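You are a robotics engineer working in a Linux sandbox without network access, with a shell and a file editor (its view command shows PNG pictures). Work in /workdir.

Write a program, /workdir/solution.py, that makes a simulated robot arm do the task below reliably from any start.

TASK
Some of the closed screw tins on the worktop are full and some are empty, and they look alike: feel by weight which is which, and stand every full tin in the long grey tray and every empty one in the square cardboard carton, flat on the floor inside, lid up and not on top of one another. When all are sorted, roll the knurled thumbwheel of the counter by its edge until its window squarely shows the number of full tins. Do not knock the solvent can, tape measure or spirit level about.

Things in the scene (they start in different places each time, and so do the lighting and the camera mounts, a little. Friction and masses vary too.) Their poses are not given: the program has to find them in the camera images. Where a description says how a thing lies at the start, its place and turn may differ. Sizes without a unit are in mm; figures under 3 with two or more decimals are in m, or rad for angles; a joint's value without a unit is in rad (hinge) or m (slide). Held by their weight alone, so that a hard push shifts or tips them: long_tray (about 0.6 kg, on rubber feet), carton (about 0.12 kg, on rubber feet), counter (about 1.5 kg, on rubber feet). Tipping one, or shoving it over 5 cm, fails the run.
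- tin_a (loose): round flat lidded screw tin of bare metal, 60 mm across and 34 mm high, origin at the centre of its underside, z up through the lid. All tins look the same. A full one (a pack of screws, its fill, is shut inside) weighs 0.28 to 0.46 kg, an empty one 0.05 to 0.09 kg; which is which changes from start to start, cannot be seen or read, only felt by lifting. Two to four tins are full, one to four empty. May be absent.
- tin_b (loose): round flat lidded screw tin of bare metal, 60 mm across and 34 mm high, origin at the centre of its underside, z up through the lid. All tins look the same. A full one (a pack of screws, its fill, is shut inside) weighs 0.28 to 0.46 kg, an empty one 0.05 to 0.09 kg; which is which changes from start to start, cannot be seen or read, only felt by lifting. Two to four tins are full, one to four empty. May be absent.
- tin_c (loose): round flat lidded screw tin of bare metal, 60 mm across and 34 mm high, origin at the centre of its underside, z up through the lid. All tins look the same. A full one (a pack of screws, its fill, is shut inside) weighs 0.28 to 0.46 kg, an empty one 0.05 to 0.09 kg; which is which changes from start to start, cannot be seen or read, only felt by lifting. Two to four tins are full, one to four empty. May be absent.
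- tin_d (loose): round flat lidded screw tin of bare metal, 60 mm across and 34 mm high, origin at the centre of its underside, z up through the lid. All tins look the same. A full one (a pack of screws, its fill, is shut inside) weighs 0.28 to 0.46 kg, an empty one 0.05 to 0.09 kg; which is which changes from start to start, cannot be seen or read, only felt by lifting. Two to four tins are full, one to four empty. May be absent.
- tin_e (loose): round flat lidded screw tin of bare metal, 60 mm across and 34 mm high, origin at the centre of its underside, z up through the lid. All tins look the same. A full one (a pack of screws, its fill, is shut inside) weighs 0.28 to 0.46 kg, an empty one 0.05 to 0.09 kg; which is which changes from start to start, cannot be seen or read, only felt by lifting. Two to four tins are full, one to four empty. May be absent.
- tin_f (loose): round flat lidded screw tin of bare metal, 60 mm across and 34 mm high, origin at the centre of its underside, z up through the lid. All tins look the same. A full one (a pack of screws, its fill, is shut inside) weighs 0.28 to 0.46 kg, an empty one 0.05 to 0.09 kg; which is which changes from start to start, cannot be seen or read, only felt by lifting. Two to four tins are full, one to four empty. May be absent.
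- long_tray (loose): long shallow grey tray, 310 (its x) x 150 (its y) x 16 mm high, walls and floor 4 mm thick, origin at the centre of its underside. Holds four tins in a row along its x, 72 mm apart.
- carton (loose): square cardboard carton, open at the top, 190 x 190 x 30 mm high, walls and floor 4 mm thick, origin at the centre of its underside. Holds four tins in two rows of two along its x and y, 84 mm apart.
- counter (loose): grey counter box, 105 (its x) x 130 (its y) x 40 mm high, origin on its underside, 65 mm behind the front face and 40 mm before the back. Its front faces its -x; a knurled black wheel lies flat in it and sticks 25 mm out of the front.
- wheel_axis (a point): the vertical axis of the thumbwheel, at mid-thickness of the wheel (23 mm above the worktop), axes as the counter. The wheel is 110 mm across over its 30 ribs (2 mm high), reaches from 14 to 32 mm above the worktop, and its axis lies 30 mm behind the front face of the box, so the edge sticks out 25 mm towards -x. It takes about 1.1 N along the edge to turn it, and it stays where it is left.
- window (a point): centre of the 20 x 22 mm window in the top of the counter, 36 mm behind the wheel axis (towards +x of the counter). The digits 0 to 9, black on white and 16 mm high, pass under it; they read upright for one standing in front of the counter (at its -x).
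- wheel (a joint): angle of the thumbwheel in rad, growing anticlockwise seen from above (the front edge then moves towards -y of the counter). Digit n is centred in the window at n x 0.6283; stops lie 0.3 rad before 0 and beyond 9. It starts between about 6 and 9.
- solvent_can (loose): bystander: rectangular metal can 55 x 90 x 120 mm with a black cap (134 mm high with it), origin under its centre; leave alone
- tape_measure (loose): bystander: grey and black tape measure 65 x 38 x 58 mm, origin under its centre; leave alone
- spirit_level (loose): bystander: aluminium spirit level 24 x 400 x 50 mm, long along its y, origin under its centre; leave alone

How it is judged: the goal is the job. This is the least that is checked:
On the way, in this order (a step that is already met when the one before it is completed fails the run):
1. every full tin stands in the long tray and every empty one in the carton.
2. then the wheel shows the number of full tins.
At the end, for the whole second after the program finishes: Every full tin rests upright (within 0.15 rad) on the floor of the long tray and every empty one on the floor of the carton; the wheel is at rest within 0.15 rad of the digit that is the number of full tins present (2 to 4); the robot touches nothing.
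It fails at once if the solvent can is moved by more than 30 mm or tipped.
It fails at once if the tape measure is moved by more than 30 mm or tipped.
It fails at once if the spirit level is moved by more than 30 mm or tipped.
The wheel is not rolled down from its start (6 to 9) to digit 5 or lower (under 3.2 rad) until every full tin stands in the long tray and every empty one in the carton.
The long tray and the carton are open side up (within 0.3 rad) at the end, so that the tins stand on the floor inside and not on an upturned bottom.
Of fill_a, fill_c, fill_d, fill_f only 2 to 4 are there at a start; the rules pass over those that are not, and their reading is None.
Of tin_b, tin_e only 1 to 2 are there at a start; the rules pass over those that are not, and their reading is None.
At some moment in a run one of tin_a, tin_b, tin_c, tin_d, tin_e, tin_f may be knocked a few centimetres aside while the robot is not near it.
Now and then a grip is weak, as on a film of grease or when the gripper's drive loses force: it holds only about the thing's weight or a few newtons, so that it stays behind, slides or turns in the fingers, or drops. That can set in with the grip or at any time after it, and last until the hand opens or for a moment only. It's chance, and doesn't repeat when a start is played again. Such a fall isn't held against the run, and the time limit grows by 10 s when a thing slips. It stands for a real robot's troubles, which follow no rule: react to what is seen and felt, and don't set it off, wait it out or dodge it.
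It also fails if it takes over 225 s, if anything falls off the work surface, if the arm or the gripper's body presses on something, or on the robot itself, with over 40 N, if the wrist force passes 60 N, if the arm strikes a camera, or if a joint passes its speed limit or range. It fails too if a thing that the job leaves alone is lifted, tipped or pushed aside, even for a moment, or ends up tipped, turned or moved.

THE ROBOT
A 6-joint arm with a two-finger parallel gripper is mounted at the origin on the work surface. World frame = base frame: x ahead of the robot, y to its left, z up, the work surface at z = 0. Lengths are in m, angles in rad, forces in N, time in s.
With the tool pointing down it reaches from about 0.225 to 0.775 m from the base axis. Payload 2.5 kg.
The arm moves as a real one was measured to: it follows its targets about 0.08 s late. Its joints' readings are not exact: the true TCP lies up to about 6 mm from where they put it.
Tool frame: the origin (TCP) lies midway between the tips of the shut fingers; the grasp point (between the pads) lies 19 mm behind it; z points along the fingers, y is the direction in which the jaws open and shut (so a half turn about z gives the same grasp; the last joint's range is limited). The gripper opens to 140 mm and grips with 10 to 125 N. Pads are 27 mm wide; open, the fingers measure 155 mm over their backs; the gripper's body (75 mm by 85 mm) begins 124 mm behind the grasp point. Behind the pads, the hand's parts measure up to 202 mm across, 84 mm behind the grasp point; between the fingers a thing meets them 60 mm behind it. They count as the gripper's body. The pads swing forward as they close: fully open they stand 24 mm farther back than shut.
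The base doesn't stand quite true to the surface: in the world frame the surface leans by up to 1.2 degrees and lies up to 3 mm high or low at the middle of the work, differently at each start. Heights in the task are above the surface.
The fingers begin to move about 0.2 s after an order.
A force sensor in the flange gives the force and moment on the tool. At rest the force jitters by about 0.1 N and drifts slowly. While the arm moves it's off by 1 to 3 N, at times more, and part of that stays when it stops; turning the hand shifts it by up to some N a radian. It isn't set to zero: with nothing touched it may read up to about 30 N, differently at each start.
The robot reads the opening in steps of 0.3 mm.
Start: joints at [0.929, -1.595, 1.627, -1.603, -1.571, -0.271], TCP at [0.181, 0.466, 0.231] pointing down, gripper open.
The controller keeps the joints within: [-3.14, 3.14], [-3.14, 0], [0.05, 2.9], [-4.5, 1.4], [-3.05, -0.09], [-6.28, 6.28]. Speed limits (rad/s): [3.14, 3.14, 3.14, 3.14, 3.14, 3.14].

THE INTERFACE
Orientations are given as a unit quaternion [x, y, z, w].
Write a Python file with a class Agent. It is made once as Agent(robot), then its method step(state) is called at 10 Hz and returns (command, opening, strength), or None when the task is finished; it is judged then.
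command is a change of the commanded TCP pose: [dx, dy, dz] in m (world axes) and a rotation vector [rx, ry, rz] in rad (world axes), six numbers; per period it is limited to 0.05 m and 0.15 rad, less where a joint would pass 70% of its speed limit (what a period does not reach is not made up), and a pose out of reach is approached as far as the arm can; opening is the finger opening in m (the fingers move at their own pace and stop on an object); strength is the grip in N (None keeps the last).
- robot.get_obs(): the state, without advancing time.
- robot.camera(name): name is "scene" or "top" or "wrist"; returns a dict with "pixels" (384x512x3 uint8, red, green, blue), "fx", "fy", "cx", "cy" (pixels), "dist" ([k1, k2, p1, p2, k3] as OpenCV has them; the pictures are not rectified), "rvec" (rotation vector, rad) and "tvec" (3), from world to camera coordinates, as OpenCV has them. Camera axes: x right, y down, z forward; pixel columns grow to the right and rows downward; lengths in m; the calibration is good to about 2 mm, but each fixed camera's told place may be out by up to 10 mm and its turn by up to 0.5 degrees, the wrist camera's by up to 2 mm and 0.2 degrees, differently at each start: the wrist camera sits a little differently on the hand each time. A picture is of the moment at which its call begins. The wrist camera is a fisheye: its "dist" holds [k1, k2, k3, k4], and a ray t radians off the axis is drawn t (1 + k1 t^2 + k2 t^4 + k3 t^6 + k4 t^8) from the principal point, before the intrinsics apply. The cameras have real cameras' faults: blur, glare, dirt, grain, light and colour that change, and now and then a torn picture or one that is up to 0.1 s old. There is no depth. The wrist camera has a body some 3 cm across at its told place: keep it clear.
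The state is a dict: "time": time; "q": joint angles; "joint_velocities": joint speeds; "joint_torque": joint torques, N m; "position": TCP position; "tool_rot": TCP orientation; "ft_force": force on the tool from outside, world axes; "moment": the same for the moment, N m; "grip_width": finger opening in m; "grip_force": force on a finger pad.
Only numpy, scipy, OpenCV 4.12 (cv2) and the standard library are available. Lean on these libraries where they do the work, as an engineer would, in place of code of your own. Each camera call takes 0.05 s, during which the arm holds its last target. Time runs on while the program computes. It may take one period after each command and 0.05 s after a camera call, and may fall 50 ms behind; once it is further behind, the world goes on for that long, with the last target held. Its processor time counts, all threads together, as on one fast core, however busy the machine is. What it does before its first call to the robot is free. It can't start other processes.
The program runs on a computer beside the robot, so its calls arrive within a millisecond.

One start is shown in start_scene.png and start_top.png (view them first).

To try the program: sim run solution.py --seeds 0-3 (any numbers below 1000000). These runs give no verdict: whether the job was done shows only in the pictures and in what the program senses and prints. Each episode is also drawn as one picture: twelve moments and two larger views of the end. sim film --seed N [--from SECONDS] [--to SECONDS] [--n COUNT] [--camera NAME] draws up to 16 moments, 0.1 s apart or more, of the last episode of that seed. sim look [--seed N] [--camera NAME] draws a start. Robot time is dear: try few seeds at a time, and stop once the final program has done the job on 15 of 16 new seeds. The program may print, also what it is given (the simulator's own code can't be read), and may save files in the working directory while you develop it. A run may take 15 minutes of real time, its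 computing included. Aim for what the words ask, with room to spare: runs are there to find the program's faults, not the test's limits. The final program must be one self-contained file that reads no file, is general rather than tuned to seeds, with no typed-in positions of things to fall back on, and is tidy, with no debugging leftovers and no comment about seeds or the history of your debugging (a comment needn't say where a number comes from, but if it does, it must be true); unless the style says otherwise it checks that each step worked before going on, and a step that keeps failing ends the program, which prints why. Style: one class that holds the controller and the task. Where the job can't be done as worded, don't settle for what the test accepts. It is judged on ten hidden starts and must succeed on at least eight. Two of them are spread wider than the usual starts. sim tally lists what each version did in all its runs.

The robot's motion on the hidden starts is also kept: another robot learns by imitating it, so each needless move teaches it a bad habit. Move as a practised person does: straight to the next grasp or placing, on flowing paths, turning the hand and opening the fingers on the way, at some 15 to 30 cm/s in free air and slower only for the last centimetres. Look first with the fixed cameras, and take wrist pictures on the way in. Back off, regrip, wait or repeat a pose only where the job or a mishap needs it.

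View /workdir/start_scene.png

View /workdir/start_top.png

```bash
cd /workdir; ls -la; sim --help; nproc; python3 -c "import cv2,scipy,numpy,sys;print(cv2.__version__,scipy.__version__,numpy.__version__,sys.version)"
```

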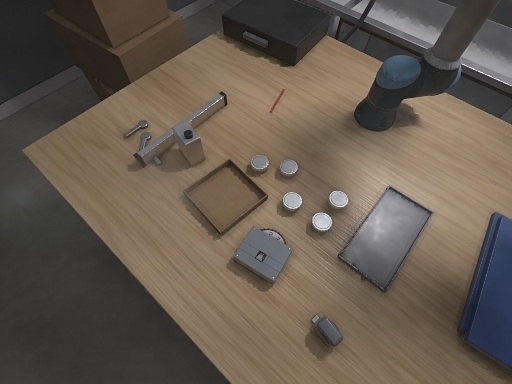

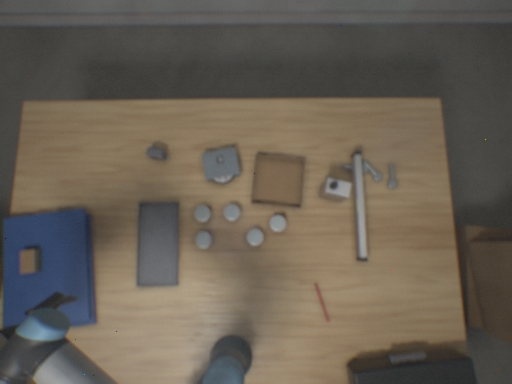

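```text
total 456
drwxr-xr-x  3 agent agent   4096 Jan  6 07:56 .
drwxr-xr-x 23 root  root    4096 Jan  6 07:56 ..
drwxr-xr-x  2 agent agent   4096 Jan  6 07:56 pics
-rw-r--r--  1 agent agent 240216 Jan  1  1970 start_scene.png
-rw-r--r--  1 agent agent 212632 Jan  1  1970 start_top.png
usage: sim [-h] {run,look,film,tally} ...

positional arguments:
  {run,look,film,tally}

options:
  -h, --help            show this help message and exit
4
4.12.0 1.16.1 2.3.5 3.13.15 (main, Aug  5 2026, 12:25:43) [GCC 15.3.0]
```

```bash
cd /workdir; for c in run look film tally; do sim $c --help; done; ls pics; sim tally; python3 -c "import matplotlib" ; pip list 2>/dev/null
```

```text
usage: sim run [-h] [--seeds SEEDS] [--film] program

positional arguments:
  program

options:
  -h, --help     show this help message and exit
  --seeds SEEDS
  --film
usage: sim look [-h] [--seed SEED] [--camera CAMERA]

options:
  -h, --help       show this help message and exit
  --seed SEED
  --camera CAMERA
usage: sim film [-h] [--seed SEED] [--from START] [--to STOP] [--n N]
                [--camera CAMERA]

options:
  -h, --help       show this help message and exit
  --seed SEED
  --from START
  --to STOP
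  --n N
  --camera CAMERA
usage: sim tally [-h] [program]

positional arguments:
  program

options:
  -h, --help  show this help message and exit
no runs yet
Traceback (most recent call last):
  File "<string>", line 1, in <module>
    import matplotlib
ModuleNotFoundError: No module named 'matplotlib'
```

```bash
cd /workdir; for s in 0 1 2; do sim look --seed $s; done; sim look --seed 0 --camera wrist; ls pics
```

```text
picture: /workdir/pics/look_1.png
picture: /workdir/pics/look_2.png
picture: /workdir/pics/look_3.png
picture: /workdir/pics/look_4.png
look_1.png
look_2.png
look_3.png
look_4.png
```

View /workdir/pics/look_1.png

View /workdir/pics/look_2.png

View /workdir/pics/look_4.png

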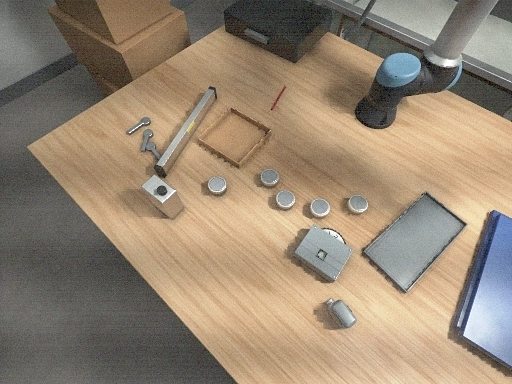

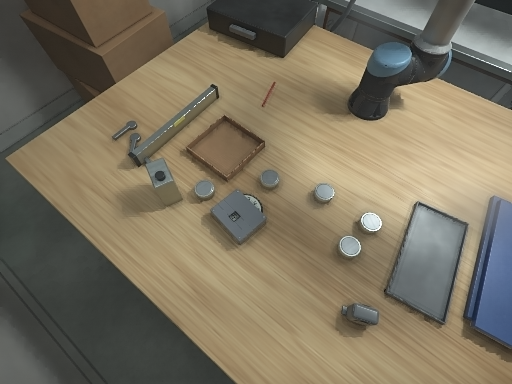

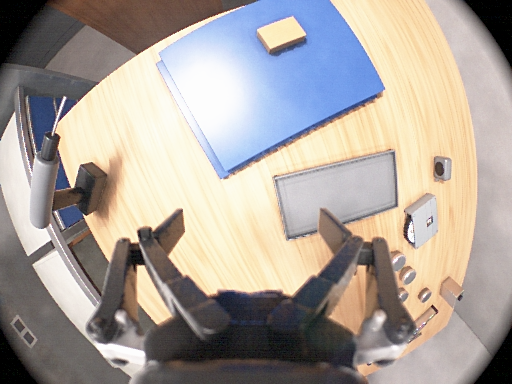

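```bash
mkdir -p /workdir/dev/data; cd /workdir; cat > dev/capture.py <<'E'
import pickle, os, glob, time, numpy as np
class Agent:
    def __init__(s, robot):
        s.r=robot; s.log=[]
    def step(s, st):
        d={'state':st}
        for n in ('top','scene','wrist'):
            d[n]=s.r.camera(n)
        s.log.append(d)
        if len(s.log)<3: return [0]*6, 0.14, None
        k=len(glob.glob('/workdir/dev/data/start_*.pkl'))
        name='/workdir/dev/data/start_%d.pkl'%time.time_ns()
        pickle.dump(s.log,open(name,'wb'))
        print(name, os.getcwd())
        print(st)
        for n in ('top','scene','wrist'): print(n,{k:v for k,v in d[n].items() if k!='pixels'})
        return None
E
time sim run dev/capture.py --seeds 0-1; ls dev/data pics
```

```text
seed 0: ran (1.95 s)
  peaks (forces smoothed over 0.04 s; joint_speed as a share of its limit): {'wrist_N': 0.02, 'joint_speed': 0.0}
  printed:
    /workdir/dev/data/start_1799222345868844042.pkl /workdir
    {'time': 0.5, 'q': array([ 0.928704, -1.5945  ,  1.627236, -1.6035  , -1.5708  , -0.271296]), 'joint_velocities': array([ 3.27990884e-04, -4.80434096e-05, -3.08250530e-04, -8.22896252e-04,
            2.09567376e-04,  6.39889890e-04]), 'joint_torque': array([-4.50998563e-03, -2.29203221e+01, -2.36763084e+01, -2.60793801e+00,
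           -2.27219451e-02, -4.21869918e-02]), 'position': array([0.18116812, 0.46601952, 0.23118116]), 'tool_rot': array([ 8.25335615e-01,  5.64642473e-01, -1.47051476e-05,  6.95608802e-06]), 'ft_force': array([  8.96877348,  16.74352511, -28.22724409]), 'moment': array([ 0.41484588, -0.52677551, -0.18368294]), 'grip_force': 0.0, 'grip_width': 0.140112}
    top {'fx': 313.32, 'fy': 312.92800000000005, 'cx': 261.556, 'cy': 193.364, 'dist': array([-0.05285,  0.06207,  0.00023,  0.00036, -0.02104]), 'rvec': array([ 2.1129038 , -2.13628186,  0.17970668]), 'tvec': array([-0.1049646 ,  0.59302267,  1.09428515])}
    scene {'fx': 278.93333333333334, 'fy': 278.93333333333334, 'cx': 255.76666666666668, 'cy': 191.76666666666668, 'dist': array([0., 0., 0., 0., 0.]), 'rvec': array([ 1.15935281,  2.60855451, -0.64192383]), 'tvec': array([ 0.45221553, -0.2923232 ,  1.09159612])}
    wrist {'fx': 212.11599999999999, 'fy': 212.38000000000002, 'cx': 252.66799999999998, 'cy': 190.9, 'dist': array([-1.84e-02, -1.22e-03, -1.33e-03,  4.00e-05]), 'rvec': array([-2.8621319 ,  0.53741413,  0.061783  ]), 'tvec': array([-0.00206859,  0.45635681,  0.57544535])}
seed 1: ran (1.95 s)
  peaks (forces smoothed over 0.04 s; joint_speed as a share of its limit): {'wrist_N': 0.02, 'joint_speed': 0.0}
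  printed:
    /workdir/dev/data/start_1799222346102077672.pkl /workdir
    {'time': 0.5, 'q': array([ 0.92868 , -1.594524,  1.627188, -1.603524, -1.570776, -0.271284]), 'joint_velocities': array([ 3.76238056e-05, -1.99434569e-04,  2.60772808e-04, -2.43729092e-04,
            4.00879690e-04, -7.81503709e-04]), 'joint_torque': array([ -0.42711983, -22.0440364 , -23.68175428,  -2.64209648,
            -0.03884352,   0.05604632]), 'position': array([0.18118691, 0.46603913, 0.23121872]), 'tool_rot': array([ 8.25345778e-01,  5.64627617e-01,  2.68513240e-05, -1.98964899e-05]), 'ft_force': array([  2.56946498, -16.40480945,  -7.12169076]), 'moment': array([-0.18519245,  0.06134082, -0.1994808 ]), 'grip_force': 0.0, 'grip_width': 0.140112}
    top {'fx': 313.32, 'fy': 312.92800000000005, 'cx': 261.556, 'cy': 193.364, 'dist': array([-0.05285,  0.06207,  0.00023,  0.00036, -0.02104]), 'rvec': array([ 2.10909969, -2.15234107,  0.1773437 ]), 'tvec': array([-0.07932488,  0.58550572,  1.11678971])}
    scene {'fx': 278.93333333333334, 'fy': 278.93333333333334, 'cx': 255.76666666666668, 'cy': 191.76666666666668, 'dist': array([0., 0., 0., 0., 0.]), 'rvec': array([ 1.23341178,  2.55061468, -0.65365223]), 'tvec': array([ 0.42462503, -0.33025612,  1.06525114])}
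    wrist {'fx': 212.11599999999999, 'fy': 212.38000000000002, 'cx': 252.66799999999998, 'cy': 190.9, 'dist': array([-1.84e-02, -1.22e-03, -1.33e-03,  4.00e-05]), 'rvec': array([-2.8621318 ,  0.53741433,  0.06178306]), 'tvec': array([-0.00206787,  0.45635664,  0.57544615])}
seed 0 drawn, picture: /workdir/pics/film_2_0.png
seed 1 drawn, picture: /workdir/pics/film_2_1.png
2 run
dev/data:
start_1799222345868844042.pkl
start_1799222346102077672.pkl

pics:
film_2_0.png
film_2_1.png
look_1.png
look_2.png
look_3.png
look_4.png

real	0m27.675s
user	0m0.048s
sys	0m0.008s
```

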